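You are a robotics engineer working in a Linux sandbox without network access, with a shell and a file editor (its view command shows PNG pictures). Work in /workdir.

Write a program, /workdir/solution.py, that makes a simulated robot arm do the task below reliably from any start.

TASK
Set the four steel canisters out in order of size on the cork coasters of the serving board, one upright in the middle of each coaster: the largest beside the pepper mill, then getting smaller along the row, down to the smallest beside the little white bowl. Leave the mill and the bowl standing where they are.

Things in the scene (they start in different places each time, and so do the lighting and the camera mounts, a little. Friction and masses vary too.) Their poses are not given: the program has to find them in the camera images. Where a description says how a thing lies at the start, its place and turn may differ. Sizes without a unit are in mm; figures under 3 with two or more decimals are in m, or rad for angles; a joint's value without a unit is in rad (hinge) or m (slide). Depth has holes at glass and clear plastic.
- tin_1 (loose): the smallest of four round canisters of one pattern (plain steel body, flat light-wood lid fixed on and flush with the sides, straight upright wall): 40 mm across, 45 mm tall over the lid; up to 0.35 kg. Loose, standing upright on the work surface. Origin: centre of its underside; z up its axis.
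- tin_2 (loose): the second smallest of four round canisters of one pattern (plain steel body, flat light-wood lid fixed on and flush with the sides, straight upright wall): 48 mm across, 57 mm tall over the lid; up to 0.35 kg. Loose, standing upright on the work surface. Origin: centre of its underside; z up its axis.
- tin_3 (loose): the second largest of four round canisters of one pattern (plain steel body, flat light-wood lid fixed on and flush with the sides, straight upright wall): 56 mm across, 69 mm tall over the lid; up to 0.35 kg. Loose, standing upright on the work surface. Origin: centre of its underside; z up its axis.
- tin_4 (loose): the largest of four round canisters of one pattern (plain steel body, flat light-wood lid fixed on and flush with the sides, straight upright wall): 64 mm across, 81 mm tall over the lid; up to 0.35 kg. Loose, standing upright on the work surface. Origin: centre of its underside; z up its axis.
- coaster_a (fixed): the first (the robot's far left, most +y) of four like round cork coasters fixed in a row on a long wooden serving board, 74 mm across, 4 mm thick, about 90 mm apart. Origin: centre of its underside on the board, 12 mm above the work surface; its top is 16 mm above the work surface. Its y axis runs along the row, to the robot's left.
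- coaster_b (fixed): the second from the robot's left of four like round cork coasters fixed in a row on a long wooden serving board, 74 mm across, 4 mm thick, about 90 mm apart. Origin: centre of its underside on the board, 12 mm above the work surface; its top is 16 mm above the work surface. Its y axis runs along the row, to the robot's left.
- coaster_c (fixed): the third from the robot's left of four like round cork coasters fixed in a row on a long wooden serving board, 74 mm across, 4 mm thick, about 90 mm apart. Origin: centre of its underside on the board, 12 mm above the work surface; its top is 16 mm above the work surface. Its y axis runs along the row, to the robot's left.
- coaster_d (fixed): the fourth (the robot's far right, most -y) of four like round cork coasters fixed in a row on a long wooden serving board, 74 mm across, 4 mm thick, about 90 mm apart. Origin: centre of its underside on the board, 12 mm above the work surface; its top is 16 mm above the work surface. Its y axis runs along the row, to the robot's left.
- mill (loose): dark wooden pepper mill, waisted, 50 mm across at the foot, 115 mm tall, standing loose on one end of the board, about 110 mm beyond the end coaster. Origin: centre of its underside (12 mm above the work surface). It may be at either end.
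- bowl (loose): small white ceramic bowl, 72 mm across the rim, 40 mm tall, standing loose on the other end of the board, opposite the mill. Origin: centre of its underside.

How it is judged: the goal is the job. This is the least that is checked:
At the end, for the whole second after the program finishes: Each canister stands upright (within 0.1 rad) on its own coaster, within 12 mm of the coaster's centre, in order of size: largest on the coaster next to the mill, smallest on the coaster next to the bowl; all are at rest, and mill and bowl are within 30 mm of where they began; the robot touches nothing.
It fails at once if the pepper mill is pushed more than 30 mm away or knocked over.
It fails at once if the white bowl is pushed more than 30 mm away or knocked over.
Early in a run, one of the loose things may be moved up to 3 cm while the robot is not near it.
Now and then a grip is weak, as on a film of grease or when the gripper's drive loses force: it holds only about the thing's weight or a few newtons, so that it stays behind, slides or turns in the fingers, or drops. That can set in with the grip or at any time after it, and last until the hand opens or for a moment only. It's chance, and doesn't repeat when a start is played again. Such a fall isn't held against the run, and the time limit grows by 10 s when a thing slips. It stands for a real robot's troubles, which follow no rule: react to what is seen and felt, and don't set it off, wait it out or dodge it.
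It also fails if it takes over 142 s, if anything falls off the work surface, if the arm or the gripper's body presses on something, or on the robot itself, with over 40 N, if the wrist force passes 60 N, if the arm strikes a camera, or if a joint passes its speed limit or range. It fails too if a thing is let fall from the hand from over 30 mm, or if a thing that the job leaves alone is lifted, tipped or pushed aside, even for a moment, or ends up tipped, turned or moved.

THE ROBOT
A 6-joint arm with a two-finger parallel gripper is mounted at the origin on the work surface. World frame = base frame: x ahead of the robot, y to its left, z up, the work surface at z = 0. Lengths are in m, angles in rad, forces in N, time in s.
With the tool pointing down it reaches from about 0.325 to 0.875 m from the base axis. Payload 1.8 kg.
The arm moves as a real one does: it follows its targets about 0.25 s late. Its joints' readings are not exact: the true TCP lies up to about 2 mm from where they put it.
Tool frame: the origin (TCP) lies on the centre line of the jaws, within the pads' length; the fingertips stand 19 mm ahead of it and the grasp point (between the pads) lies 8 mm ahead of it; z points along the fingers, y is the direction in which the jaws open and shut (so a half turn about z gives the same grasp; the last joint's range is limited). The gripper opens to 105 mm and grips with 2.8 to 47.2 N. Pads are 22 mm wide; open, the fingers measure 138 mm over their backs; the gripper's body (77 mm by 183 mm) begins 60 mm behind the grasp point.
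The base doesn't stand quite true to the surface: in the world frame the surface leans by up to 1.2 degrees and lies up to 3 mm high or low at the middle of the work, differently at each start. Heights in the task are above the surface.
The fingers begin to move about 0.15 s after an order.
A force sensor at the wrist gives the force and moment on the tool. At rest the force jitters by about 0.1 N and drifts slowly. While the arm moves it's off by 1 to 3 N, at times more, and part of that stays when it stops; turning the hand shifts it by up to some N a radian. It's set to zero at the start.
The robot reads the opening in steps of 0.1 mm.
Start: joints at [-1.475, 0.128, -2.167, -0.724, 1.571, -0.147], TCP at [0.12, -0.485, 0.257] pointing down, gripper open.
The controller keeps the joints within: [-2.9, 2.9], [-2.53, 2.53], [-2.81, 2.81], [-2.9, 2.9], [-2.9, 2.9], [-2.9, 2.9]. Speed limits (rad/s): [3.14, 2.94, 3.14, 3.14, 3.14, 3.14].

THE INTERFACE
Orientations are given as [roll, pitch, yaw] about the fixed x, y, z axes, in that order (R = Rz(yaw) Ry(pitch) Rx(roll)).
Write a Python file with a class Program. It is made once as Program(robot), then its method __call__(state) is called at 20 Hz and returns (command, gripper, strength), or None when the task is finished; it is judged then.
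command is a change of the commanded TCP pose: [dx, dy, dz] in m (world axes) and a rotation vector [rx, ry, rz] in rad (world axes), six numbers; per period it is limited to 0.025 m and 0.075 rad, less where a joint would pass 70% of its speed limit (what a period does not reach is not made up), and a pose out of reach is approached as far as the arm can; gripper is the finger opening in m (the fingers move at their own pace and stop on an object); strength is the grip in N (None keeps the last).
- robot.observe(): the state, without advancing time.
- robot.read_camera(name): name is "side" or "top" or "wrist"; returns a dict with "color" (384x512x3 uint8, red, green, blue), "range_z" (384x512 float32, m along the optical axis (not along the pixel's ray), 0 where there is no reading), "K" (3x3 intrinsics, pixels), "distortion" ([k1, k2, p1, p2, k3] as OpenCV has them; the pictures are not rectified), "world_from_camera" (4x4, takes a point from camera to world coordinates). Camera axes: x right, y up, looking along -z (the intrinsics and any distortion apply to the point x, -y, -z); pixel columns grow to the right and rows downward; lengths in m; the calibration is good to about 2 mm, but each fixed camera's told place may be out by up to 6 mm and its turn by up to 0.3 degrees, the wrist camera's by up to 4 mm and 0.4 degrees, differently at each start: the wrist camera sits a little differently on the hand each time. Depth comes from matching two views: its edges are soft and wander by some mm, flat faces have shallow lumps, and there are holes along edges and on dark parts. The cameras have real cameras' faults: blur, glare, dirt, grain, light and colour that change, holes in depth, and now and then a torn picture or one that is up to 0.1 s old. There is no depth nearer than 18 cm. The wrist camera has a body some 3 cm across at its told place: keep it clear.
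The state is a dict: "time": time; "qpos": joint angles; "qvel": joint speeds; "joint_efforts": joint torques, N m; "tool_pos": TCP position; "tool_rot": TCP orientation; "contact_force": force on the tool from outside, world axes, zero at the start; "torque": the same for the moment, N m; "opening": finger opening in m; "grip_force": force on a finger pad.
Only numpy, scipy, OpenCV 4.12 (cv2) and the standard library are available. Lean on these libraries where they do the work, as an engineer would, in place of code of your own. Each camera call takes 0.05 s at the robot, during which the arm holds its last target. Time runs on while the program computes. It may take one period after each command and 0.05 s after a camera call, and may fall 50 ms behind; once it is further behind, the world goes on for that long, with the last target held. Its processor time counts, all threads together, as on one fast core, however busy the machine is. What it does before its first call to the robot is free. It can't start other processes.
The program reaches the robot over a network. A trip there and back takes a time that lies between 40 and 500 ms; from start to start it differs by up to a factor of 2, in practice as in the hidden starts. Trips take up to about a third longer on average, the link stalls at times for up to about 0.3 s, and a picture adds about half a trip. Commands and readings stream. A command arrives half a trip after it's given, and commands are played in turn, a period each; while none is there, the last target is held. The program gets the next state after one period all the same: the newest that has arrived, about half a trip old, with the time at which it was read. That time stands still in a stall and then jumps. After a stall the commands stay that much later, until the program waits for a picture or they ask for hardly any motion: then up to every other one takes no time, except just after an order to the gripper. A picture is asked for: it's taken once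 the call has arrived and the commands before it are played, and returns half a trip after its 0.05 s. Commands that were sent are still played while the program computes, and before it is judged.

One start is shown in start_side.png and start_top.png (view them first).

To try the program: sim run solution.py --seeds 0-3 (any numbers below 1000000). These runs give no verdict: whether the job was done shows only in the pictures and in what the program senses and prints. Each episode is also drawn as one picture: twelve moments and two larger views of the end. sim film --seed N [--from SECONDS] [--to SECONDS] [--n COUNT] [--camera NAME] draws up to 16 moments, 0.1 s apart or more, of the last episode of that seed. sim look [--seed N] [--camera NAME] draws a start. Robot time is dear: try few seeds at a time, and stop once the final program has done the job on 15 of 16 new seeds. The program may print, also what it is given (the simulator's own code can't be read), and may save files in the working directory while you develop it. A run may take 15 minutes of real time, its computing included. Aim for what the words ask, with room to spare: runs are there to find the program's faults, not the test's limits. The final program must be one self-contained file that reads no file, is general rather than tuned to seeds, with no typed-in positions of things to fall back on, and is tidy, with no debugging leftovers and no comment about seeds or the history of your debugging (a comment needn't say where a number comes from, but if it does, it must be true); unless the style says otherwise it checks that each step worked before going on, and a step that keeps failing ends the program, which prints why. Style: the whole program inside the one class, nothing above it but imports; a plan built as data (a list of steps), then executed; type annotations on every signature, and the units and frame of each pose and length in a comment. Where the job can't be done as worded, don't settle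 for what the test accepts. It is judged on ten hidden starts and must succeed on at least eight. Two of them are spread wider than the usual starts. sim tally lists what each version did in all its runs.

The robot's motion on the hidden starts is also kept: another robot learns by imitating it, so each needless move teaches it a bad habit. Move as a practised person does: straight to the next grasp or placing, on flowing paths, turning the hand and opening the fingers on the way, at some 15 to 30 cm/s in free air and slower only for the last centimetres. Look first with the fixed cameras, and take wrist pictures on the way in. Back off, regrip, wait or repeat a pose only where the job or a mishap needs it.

```bash
cd /workdir; ls -la; sim --help; nproc; python3 -V
```

View /workdir/start_side.png

View /workdir/start_top.png

```text
total 412
drwxr-xr-x  3 agent agent   4096 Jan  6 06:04 .
drwxr-xr-x 23 root  root    4096 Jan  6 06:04 ..
drwxr-xr-x  2 agent agent   4096 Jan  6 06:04 pics
-rw-r--r--  1 agent agent 237560 Jan  1  1970 start_side.png
-rw-r--r--  1 agent agent 171705 Jan  1  1970 start_top.png
usage: sim [-h] {run,look,film,tally} ...

positional arguments:
  {run,look,film,tally}

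options:
  -h, --help            show this help message and exit
4
Python 3.13.15
```

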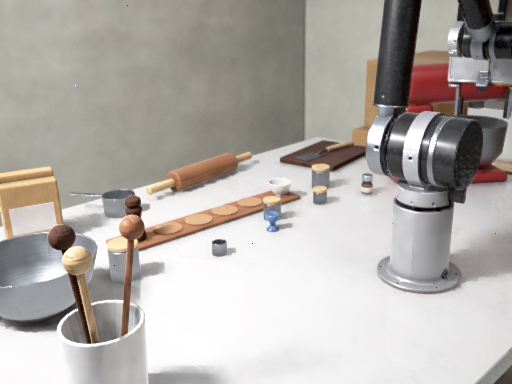

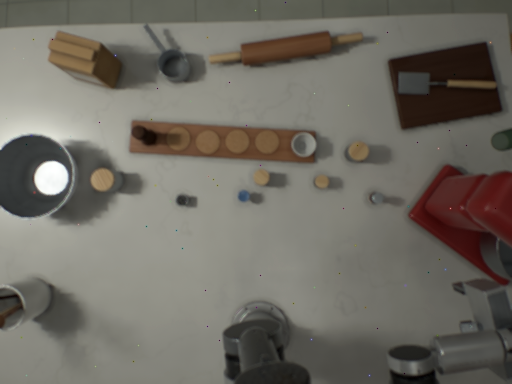

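```bash
cd /workdir; for c in run look film tally; do sim $c --help; done; ls pics; sim look --seed 1; sim look --seed 2 --camera top; python3 -c "import matplotlib" ; pip list 2>/dev/null
```

```text
usage: sim run [-h] [--seeds SEEDS] [--film] program

positional arguments:
  program

options:
  -h, --help     show this help message and exit
  --seeds SEEDS
  --film
usage: sim look [-h] [--seed SEED] [--camera CAMERA]

options:
  -h, --help       show this help message and exit
  --seed SEED
  --camera CAMERA
usage: sim film [-h] [--seed SEED] [--from START] [--to STOP] [--n N]
                [--camera CAMERA]

options:
  -h, --help       show this help message and exit
  --seed SEED
  --from START
  --to STOP
  --n N
  --camera CAMERA
usage: sim tally [-h] [program]

positional arguments:
  program

options:
  -h, --help  show this help message and exit
picture: /workdir/pics/look_1.png
picture: /workdir/pics/look_2.png
Traceback (most recent call last):
  File "<string>", line 1, in <module>
    import matplotlib
ModuleNotFoundError: No module named 'matplotlib'
```

View /workdir/pics/look_1.png

View /workdir/pics/look_2.png

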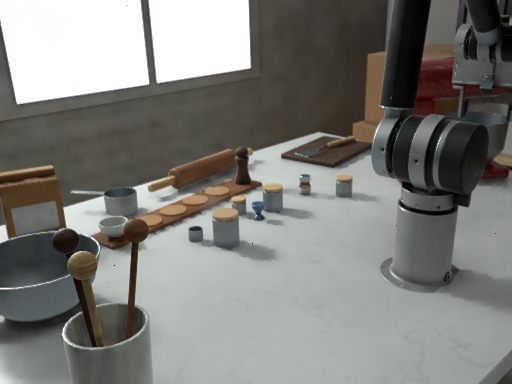

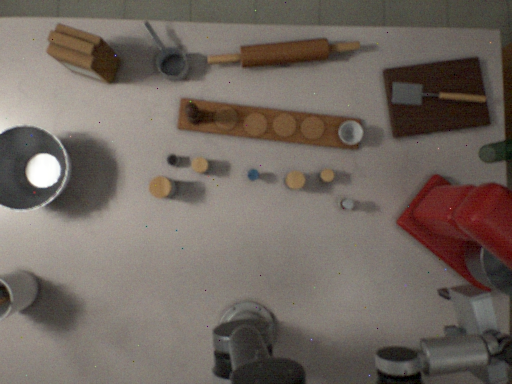

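```bash
cd /workdir; mkdir -p data; cat > probe0.py <<'E'
import numpy as np, pickle, time, os
class Program:
    def __init__(s, robot):
        s.r=robot; s.n=0
    def __call__(s, st):
        print({k:(np.round(v,4) if not isinstance(v,str) else v) for k,v in st.items()})
        d={'st':st}
        for c in ('top','side','wrist','top','top'):
            d.setdefault(c,[]).append(s.r.read_camera(c)); print(c,s.r.observe()['time'])
        pickle.dump(d,open('/workdir/data/p0_%d.pkl'%time.time_ns(),'wb'))
        for c in ('top','side','wrist'):
            print(c,d[c][0]['K'],d[c][0]['distortion'],np.round(d[c][0]['world_from_camera'],4))
        return None
E
time sim run probe0.py --seeds 0-5; ls data pics
```

```text
seed 0: ran (1.92 s)
  peaks (forces smoothed over 0.04 s; joint_speed as a share of its limit): {'wrist_N': 0.01, 'joint_speed': 0.0}
  printed:
    {'time': np.float64(0.0), 'qpos': array([-1.4747,  0.1288, -2.1679, -0.7237,  1.5708, -0.1468]), 'qvel': array([ 0.0007, -0.0003, -0.001 , -0.0004, -0.0008,  0.0002]), 'joint_efforts': array([-6.82000e-02, -1.63654e+01,  1.27746e+01, -3.30310e+00,
           -7.20000e-03,  3.30000e-03]), 'tool_pos': array([ 0.1202, -0.4848,  0.2566]), 'tool_rot': array([-3.1413e+00,  2.1000e-03, -1.3280e+00]), 'contact_force': array([0., 0., 0.]), 'torque': array([-0.    , -0.0005,  0.0003]), 'grip_force': np.float64(0.0), 'opening': np.float64(0.1054)}
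    top 0.1
    side 0.2167
    wrist 0.35
    top 0.475
    top 0.6083
    top [[383.36   0.   257.02]
     [  0.   383.36 168.46]
     [  0.     0.     1.  ]] [ 0.16 -0.22  0.    0.    0.  ] [[-0.0074  0.9969 -0.078   0.3983]
     [-0.9999 -0.008  -0.0084 -0.0339]
     [-0.009   0.0779  0.9969  1.1814]
     [ 0.      0.      0.      1.    ]]
    side [[565.84   0.   263.1 ]
     [  0.   565.84 198.62]
     [  0.     0.     1.  ]] [0.0956 0.     0.     0.     0.    ] [[-0.696   0.2644 -0.6676 -0.5381]
     [-0.718  -0.2457  0.6512  0.9773]
     [ 0.0081  0.9326  0.3609  0.5911]
     [ 0.      0.      0.      1.    ]]
    wrist [[266.98666667   0.         255.5       ]
     [  0.         270.77333333 191.5       ]
     [  0.           0.           1.        ]] [-0.0428 -0.001   0.      0.      0.    ] [[-9.704e-01  2.332e-01  6.200e-02  1.146e-01]
     [-2.413e-01 -9.369e-01 -2.531e-01 -5.592e-01]
     [-9.000e-04 -2.606e-01  9.655e-01  3.909e-01]
     [ 0.000e+00  0.000e+00  0.000e+00  1.000e+00]]
seed 1: ran (1.87 s)
  peaks (forces smoothed over 0.04 s; joint_speed as a share of its limit): {'wrist_N': 0.01, 'joint_speed': 0.0}
  printed:
    {'time': np.float64(0.0), 'qpos': array([-1.4747,  0.1288, -2.1679, -0.7238,  1.5708, -0.1467]), 'qvel': array([-0.0002,  0.0002, -0.0012, -0.0001,  0.0013,  0.0009]), 'joint_efforts': array([ 2.88700e-01, -2.53608e+01,  1.26828e+01, -3.29300e+00,
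            1.72000e-02,  8.10000e-03]), 'tool_pos': array([ 0.1202, -0.4848,  0.2566]), 'tool_rot': array([-3.1413e+00,  2.1000e-03, -1.3280e+00]), 'contact_force': array([0., 0., 0.]), 'torque': array([0.0056, 0.0037, 0.0021]), 'grip_force': np.float64(0.0), 'opening': np.float64(0.1054)}
    top 0.1
    side 0.2083
    wrist 0.325
    top 0.4417
    top 0.55
    top [[383.36   0.   257.02]
     [  0.   383.36 168.46]
     [  0.     0.     1.  ]] [ 0.16 -0.22  0.    0.    0.  ] [[-2.050e-02  9.973e-01 -7.060e-02  3.994e-01]
     [-9.998e-01 -2.040e-02  1.600e-03 -9.200e-03]
     [ 1.000e-04  7.060e-02  9.975e-01  1.202e+00]
     [ 0.000e+00  0.000e+00  0.000e+00  1.000e+00]]
    side [[565.84   0.   263.1 ]
     [  0.   565.84 198.62]
     [  0.     0.     1.  ]] [0.0956 0.     0.     0.     0.    ] [[-0.7081  0.2551 -0.6585 -0.5292]
     [-0.7061 -0.2664  0.6561  0.9992]
     [-0.0081  0.9295  0.3687  0.608 ]
     [ 0.      0.      0.      1.    ]]
    wrist [[266.98666667   0.         255.5       ]
     [  0.         270.77333333 191.5       ]
     [  0.           0.           1.        ]] [-0.0428 -0.001   0.      0.      0.    ] [[-9.704e-01  2.332e-01  6.200e-02  1.146e-01]
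     [-2.413e-01 -9.369e-01 -2.531e-01 -5.592e-01]
     [-9.000e-04 -2.606e-01  9.655e-01  3.909e-01]
     [ 0.000e+00  0.000e+00  0.000e+00  1.000e+00]]
seed 2: ran (1.86 s)
  peaks (forces smoothed over 0.04 s; joint_speed as a share of its limit): {'wrist_N': 0.01, 'joint_speed': 0.0}
  printed:
    {'time': np.float64(0.0), 'qpos': array([-1.4747,  0.1288, -2.1679, -0.7237,  1.5708, -0.1467]), 'qvel': array([-0.0004, -0.0005,  0.0004,  0.0006,  0.0007, -0.001 ]), 'joint_efforts': array([-1.51900e-01, -2.49553e+01,  1.27950e+01, -3.30500e+00,
           -1.02000e-02, -6.40000e-03]), 'tool_pos': array([ 0.1202, -0.4848,  0.2566]), 'tool_rot': array([-3.1413e+00,  2.1000e-03, -1.3280e+00]), 'contact_force': array([0., 0., 0.]), 'torque': array([-0.0001,  0.0008,  0.0006]), 'grip_force': np.float64(0.0), 'opening': np.float64(0.1054)}
    top 0.0917
    side 0.2
    wrist 0.3167
    top 0.425
    top 0.5417
    top [[383.36   0.   257.02]
     [  0.   383.36 168.46]
     [  0.     0.     1.  ]] [ 0.16 -0.22  0.    0.    0.  ] [[ 0.0121  0.9962 -0.0863  0.3865]
     [-0.9999  0.0131  0.0111 -0.0108]
     [ 0.0122  0.0861  0.9962  1.2067]
     [ 0.      0.      0.      1.    ]]
    side [[565.84   0.   263.1 ]
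     [  0.   565.84 198.62]
     [  0.     0.     1.  ]] [0.0956 0.     0.     0.     0.    ] [[-0.7023  0.2591 -0.663  -0.5442]
     [-0.7119 -0.2648  0.6505  0.993 ]
     [-0.007   0.9288  0.3705  0.6245]
     [ 0.      0.      0.      1.    ]]
    wrist [[266.98666667   0.         255.5       ]
     [  0.         270.77333333 191.5       ]
     [  0.           0.           1.        ]] [-0.0428 -0.001   0.      0.      0.    ] [[-9.704e-01  2.332e-01  6.200e-02  1.146e-01]
     [-2.413e-01 -9.369e-01 -2.531e-01 -5.592e-01]
     [-9.000e-04 -2.606e-01  9.655e-01  3.909e-01]
     [ 0.000e+00  0.000e+00  0.000e+00  1.000e+00]]
seed 3: ran (1.93 s)
  peaks (forces smoothed over 0.04 s; joint_speed as a share of its limit): {'wrist_N': 0.01, 'joint_speed': 0.0}
  printed:
    {'time': np.float64(0.0), 'qpos': array([-1.4747,  0.1288, -2.1679, -0.7237,  1.5709, -0.1467]), 'qvel': array([-0.0005,  0.0006,  0.0001,  0.0007, -0.0001, -0.0003]), 'joint_efforts': array([-3.54800e-01, -1.65462e+01,  1.92544e+01, -3.28710e+00,
           -1.93000e-02, -1.60000e-03]), 'tool_pos': array([ 0.1202, -0.4848,  0.2566]), 'tool_rot': array([-3.1412e+00,  2.1000e-03, -1.3280e+00]), 'contact_force': array([0., 0., 0.]), 'torque': array([-0.0044,  0.0007,  0.0034]), 'grip_force': np.float64(0.0), 'opening': np.float64(0.1054)}
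    top 0.1
    side 0.225
    wrist 0.35
    top 0.4833
    top 0.6083
    top [[383.36   0.   257.02]
     [  0.   383.36 168.46]
     [  0.     0.     1.  ]] [ 0.16 -0.22  0.    0.    0.  ] [[ 0.0236  0.997  -0.0731  0.3809]
     [-0.9996  0.0225 -0.0158 -0.017 ]
     [-0.0141  0.0735  0.9972  1.2021]
     [ 0.      0.      0.      1.    ]]
    side [[565.84   0.   263.1 ]
     [  0.   565.84 198.62]
     [  0.     0.     1.  ]] [0.0956 0.     0.     0.     0.    ] [[-0.7053  0.2259 -0.6719 -0.5701]
     [-0.7089 -0.2323  0.666   1.0044]
     [-0.0057  0.9461  0.324   0.5605]
     [ 0.      0.      0.      1.    ]]
    wrist [[266.98666667   0.         255.5       ]
     [  0.         270.77333333 191.5       ]
     [  0.           0.           1.        ]] [-0.0428 -0.001   0.      0.      0.    ] [[-9.704e-01  2.332e-01  6.200e-02  1.146e-01]
     [-2.413e-01 -9.369e-01 -2.531e-01 -5.592e-01]
     [-9.000e-04 -2.606e-01  9.655e-01  3.909e-01]
     [ 0.000e+00  0.000e+00  0.000e+00  1.000e+00]]
seed 4: ran (1.9 s)
  peaks (forces smoothed over 0.04 s; joint_speed as a share of its limit): {'wrist_N': 0.01, 'joint_speed': 0.0}
  printed:
    {'time': np.float64(0.0), 'qpos': array([-1.4747,  0.1288, -2.1679, -0.7237,  1.5708, -0.1467]), 'qvel': array([-0.0002,  0.0002, -0.0001,  0.    , -0.0005,  0.0002]), 'joint_efforts': array([ 2.27000e-01, -2.54691e+01,  1.91785e+01, -3.28890e+00,
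           -3.30000e-03, -4.70000e-03]), 'tool_pos': array([ 0.1202, -0.4848,  0.2566]), 'tool_rot': array([-3.1413e+00,  2.2000e-03, -1.3280e+00]), 'contact_force': array([0., 0., 0.]), 'torque': array([ 0.0008, -0.0015,  0.0069]), 'grip_force': np.float64(0.0), 'opening': np.float64(0.1054)}
    top 0.0917
    side 0.2083
    wrist 0.3333
    top 0.45
    top 0.5833
    top [[383.36   0.   257.02]
     [  0.   383.36 168.46]
     [  0.     0.     1.  ]] [ 0.16 -0.22  0.    0.    0.  ] [[ 0.0131  0.9966 -0.081   0.3961]
     [-0.9998  0.012  -0.0147 -0.0186]
     [-0.0137  0.0812  0.9966  1.2057]
     [ 0.      0.      0.      1.    ]]
    side [[565.84   0.   263.1 ]
     [  0.   565.84 198.62]
     [  0.     0.     1.  ]] [0.0956 0.     0.     0.     0.    ] [[-0.7107  0.2751 -0.6475 -0.5166]
     [-0.7033 -0.2567  0.6629  0.9724]
     [ 0.0162  0.9265  0.3759  0.6181]
     [ 0.      0.      0.      1.    ]]
    wrist [[266.98666667   0.         255.5       ]
     [  0.         270.77333333 191.5       ]
     [  0.           0.           1.        ]] [-0.0428 -0.001   0.      0.      0.    ] [[-9.704e-01  2.332e-01  6.200e-02  1.146e-01]
     [-2.413e-01 -9.369e-01 -2.531e-01 -5.592e-01]
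     [-9.000e-04 -2.606e-01  9.655e-01  3.909e-01]
     [ 0.000e+00  0.000e+00  0.000e+00  1.000e+00]]
seed 5: ran (1.87 s)
  peaks (forces smoothed over 0.04 s; joint_speed as a share of its limit): {'wrist_N': 0.01, 'joint_speed': 0.0}
  printed:
    {'time': np.float64(0.0), 'qpos': array([-1.4747,  0.1288, -2.1679, -0.7238,  1.5708, -0.1467]), 'qvel': array([ 0.0003,  0.0012, -0.0005, -0.0012,  0.0006, -0.0004]), 'joint_efforts': array([-1.12900e-01, -2.48601e+01,  1.94215e+01, -3.30060e+00,
           -1.68000e-02,  3.90000e-03]), 'tool_pos': array([ 0.1202, -0.4848,  0.2566]), 'tool_rot': array([-3.1413e+00,  2.1000e-03, -1.3279e+00]), 'contact_force': array([0., 0., 0.]), 'torque': array([-0.0066, -0.0023, -0.0006]), 'grip_force': np.float64(0.0), 'opening': np.float64(0.1054)}
    top 0.0917
    side 0.2083
    wrist 0.325
    top 0.4333
    top 0.5583
    top [[383.36   0.   257.02]
     [  0.   383.36 168.46]
     [  0.     0.     1.  ]] [ 0.16 -0.22  0.    0.    0.  ] [[-1.6100e-02  9.9730e-01 -7.2200e-02  3.9170e-01]
     [-9.9990e-01 -1.6100e-02  1.3000e-03 -1.9700e-02]
     [ 2.0000e-04  7.2300e-02  9.9740e-01  1.1896e+00]
     [ 0.0000e+00  0.0000e+00  0.0000e+00  1.0000e+00]]
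    side [[565.84   0.   263.1 ]
     [  0.   565.84 198.62]
     [  0.     0.     1.  ]] [0.0956 0.     0.     0.     0.    ] [[-0.706   0.2273 -0.6708 -0.5566]
     [-0.7072 -0.278   0.6501  0.9856]
     [-0.0387  0.9333  0.357   0.6132]
     [ 0.      0.      0.      1.    ]]
    wrist [[266.98666667   0.         255.5       ]
     [  0.         270.77333333 191.5       ]
     [  0.           0.           1.        ]] [-0.0428 -0.001   0.      0.      0.    ] [[-9.704e-01  2.332e-01  6.200e-02  1.146e-01]
     [-2.413e-01 -9.369e-01 -2.531e-01 -5.592e-01]
     [-9.000e-04 -2.606e-01  9.655e-01  3.909e-01]
     [ 0.000e+00  0.000e+00  0.000e+00  1.000e+00]]
6 run
data:
p0_1799215525484332037.pkl
p0_1799215525493401814.pkl
p0_1799215526258224561.pkl
p0_1799215526277538775.pkl
p0_1799215528663449991.pkl
p0_1799215528742649078.pkl

pics:
look_1.png
look_2.png

real	0m6.806s
user	0m0.025s
sys	0m0.004s
```

```bash
cd /workdir; cat > u.py <<'E'
import numpy as np, cv2, pickle, glob
def cloud(f):
    h,w=f['range_z'].shape
    uv=np.stack(np.meshgrid(np.arange(w),np.arange(h)),-1).reshape(-1,1,2).astype(np.float32)
    n=cv2.undistortPoints(uv,np.array(f['K']),np.array(f['distortion'])).reshape(h,w,2)
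    z=f['range_z']
    p=np.stack([n[...,0]*z,-n[...,1]*z,-z],-1)
    T=np.array(f['world_from_camera'])
    P=p@T[:3,:3].T+T[:3,3]
    P[z<=0]=np.nan
    return P
def hm(P,lo=-0.01,hi=0.13):
    z=P[...,2]; im=cv2.applyColorMap(np.clip((np.nan_to_num(z)-lo)/(hi-lo)*255,0,255).astype(np.uint8),cv2.COLORMAP_TURBO); im[np.isnan(z)]=0; return im
E
cat > v.py <<'E'
from u import *
fs=sorted(glob.glob('data/p0*'))
rows=[]
for fn in fs:
    d=pickle.load(open(fn,'rb')); f=d['top'][0]; P=cloud(f)
    c=lambda im:cv2.resize(im[80:250,60:440],None,fx=2,fy=2,interpolation=cv2.INTER_NEAREST)
    rows.append(np.hstack([c(f['color'][...,::-1]),c(hm(P))]))
cv2.imwrite('a.png',np.vstack(rows[:3]));cv2.imwrite('b.png',np.vstack(rows[3:]))
d=pickle.load(open(fs[0],'rb'))
cv2.imwrite('c.png',np.vstack([np.hstack([d[k][0]['color'][...,::-1],hm(cloud(d[k][0]),-0.02,0.45)]) for k in ('top','side','wrist')]))
E
python3 v.py
```

View /workdir/a.png

View /workdir/b.png

View /workdir/c.png

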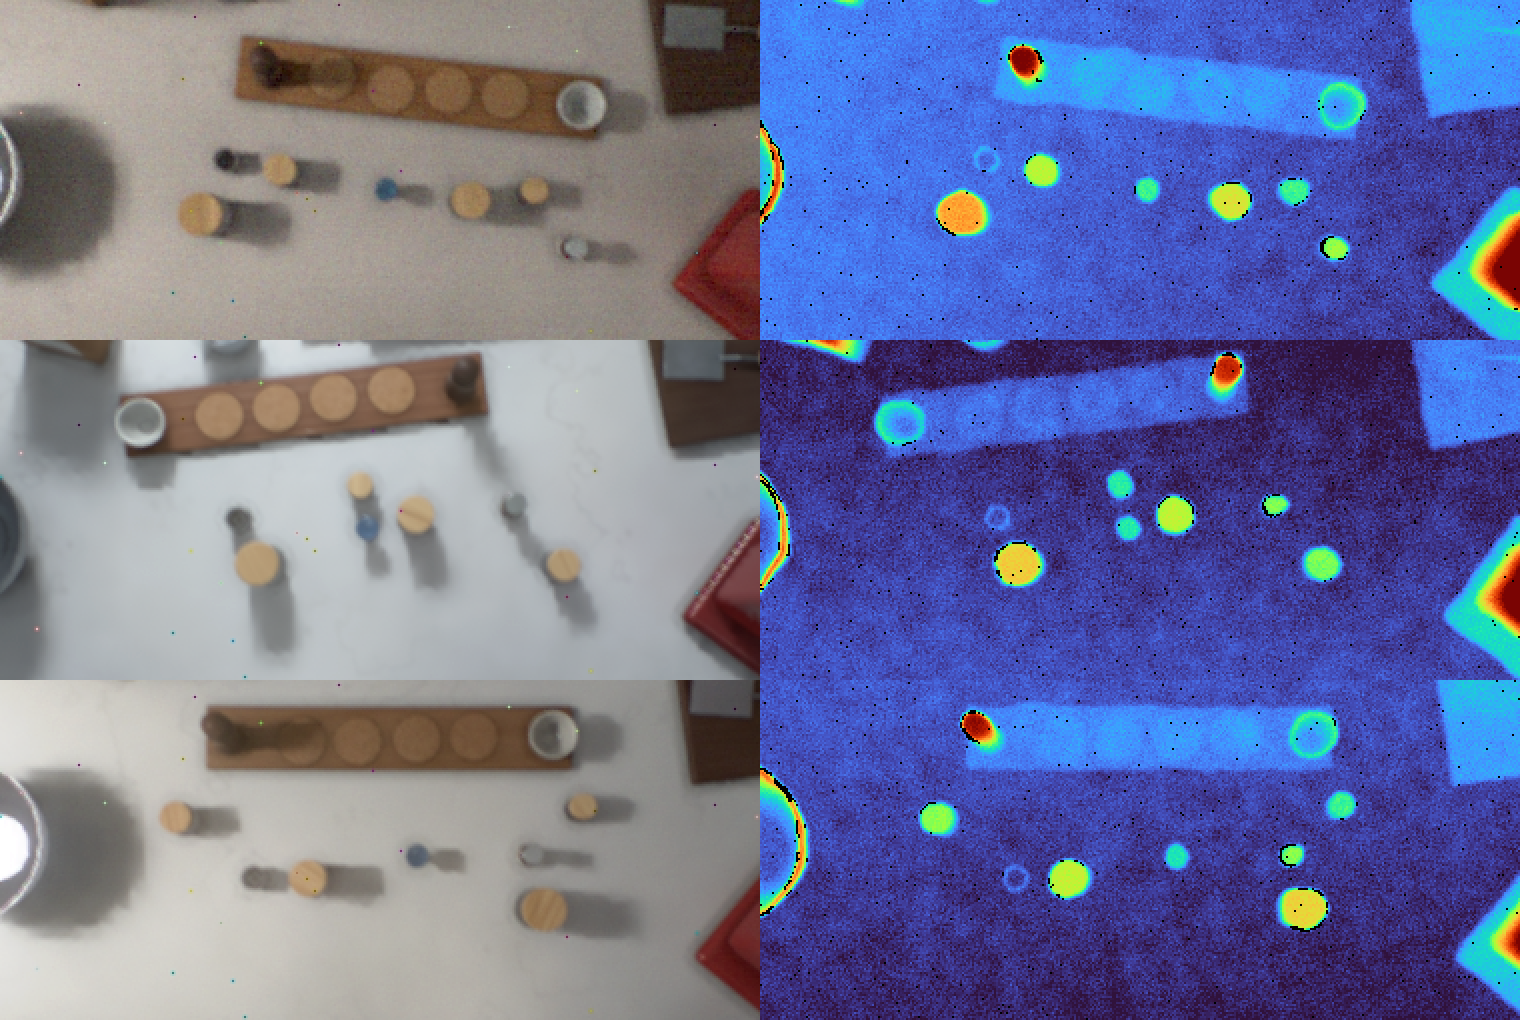

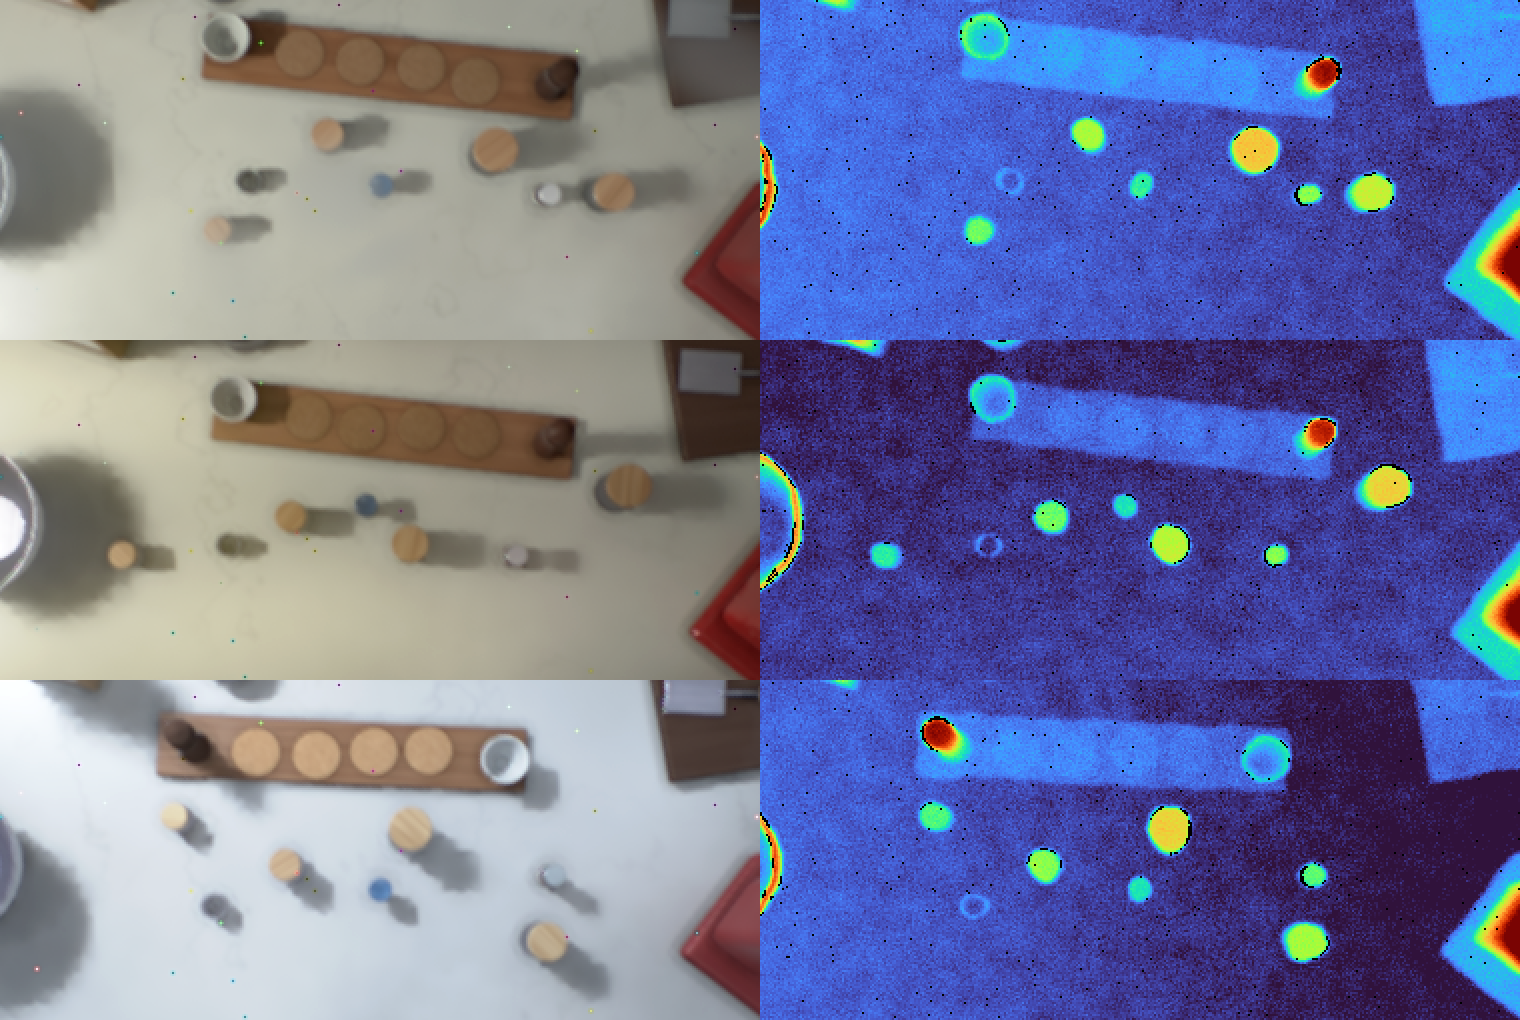

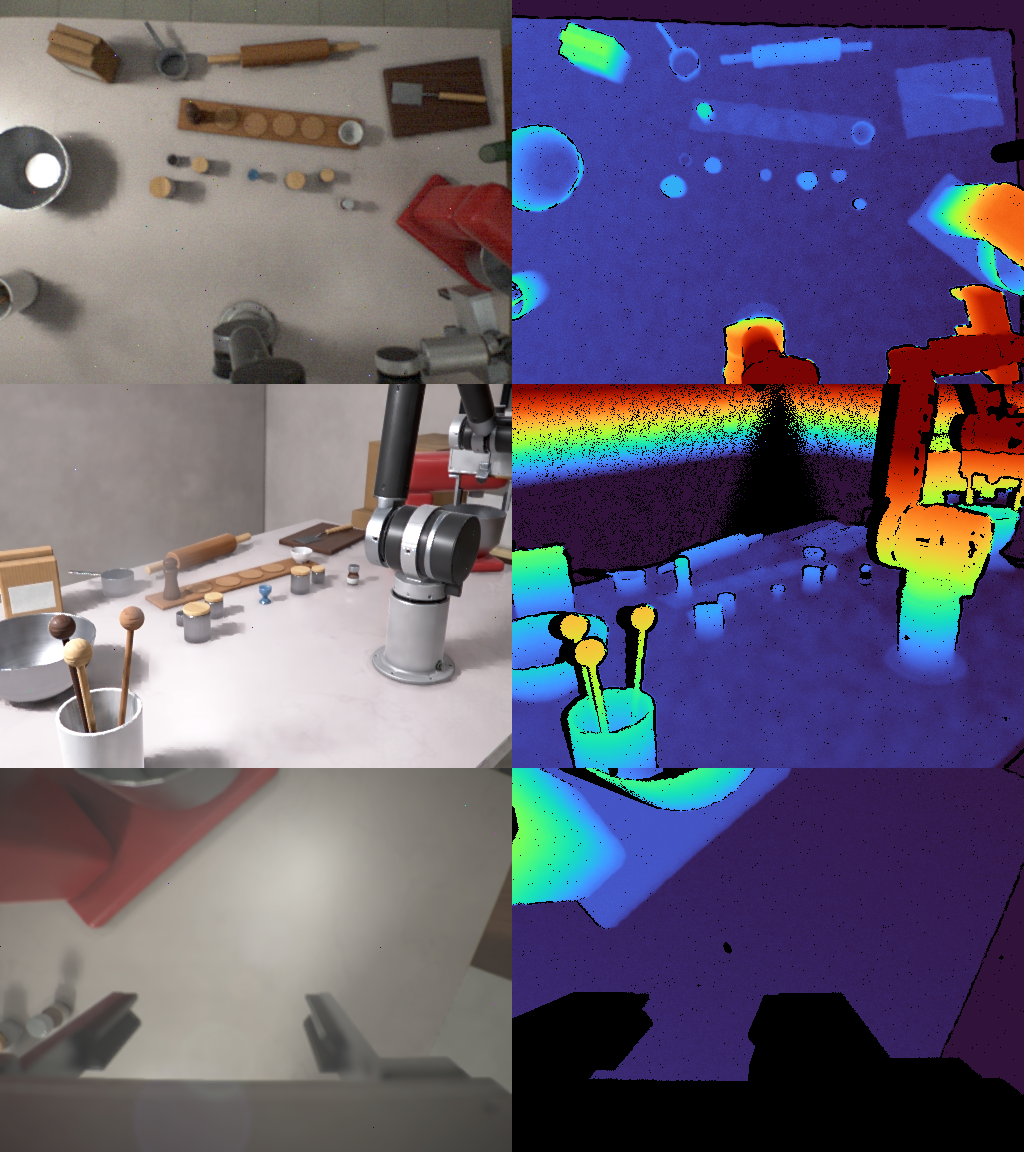

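```bash
cd /workdir; cat > v2.py <<'E'
from u import *
fs=sorted(glob.glob('data/p0*'))
ims=[]
for fn in fs[:4]:
    d=pickle.load(open(fn,'rb'))
    G=np.zeros((440,700))-1
    for k in ('top','wrist','side'):
        P=cloud(d[k][0]).reshape(-1,3); P=P[~np.isnan(P[:,0])]
        if k=='side': P=P[P[:,2]>0.1]
        r=((0.95-P[:,0])/0.0025).astype(int); c=((0.85-P[:,1])/0.0025).astype(int)
        ok=(r>=0)&(r<440)&(c>=0)&(c<700)
        np.maximum.at(G,(r[ok],c[ok]),P[ok,2])
    G=cv2.dilate(G,np.ones((2,2)))
    im=cv2.applyColorMap(np.clip(G/0.45*255,0,255).astype(np.uint8),cv2.COLORMAP_TURBO); im[G<-0.5]=0
    for x in np.arange(0,1,0.1): r=int((0.95-x)/0.0025); cv2.line(im,(0,r),(700,r),(120,120,120)); cv2.putText(im,'%.1f'%x,(0,r),0,0.4,(255,255,255))
    for y in np.arange(-.8,.9,0.1): c=int((0.85-y)/0.0025); cv2.line(im,(c,0),(c,440),(120,120,120)); cv2.putText(im,'%.1f'%y,(c-10,10),0,0.35,(255,255,255))
    ims.append(im)
cv2.imwrite('a.png',np.vstack([np.hstack(ims[:2]),np.hstack(ims[2:])]))
E
python3 v2.py
```

View /workdir/a.png

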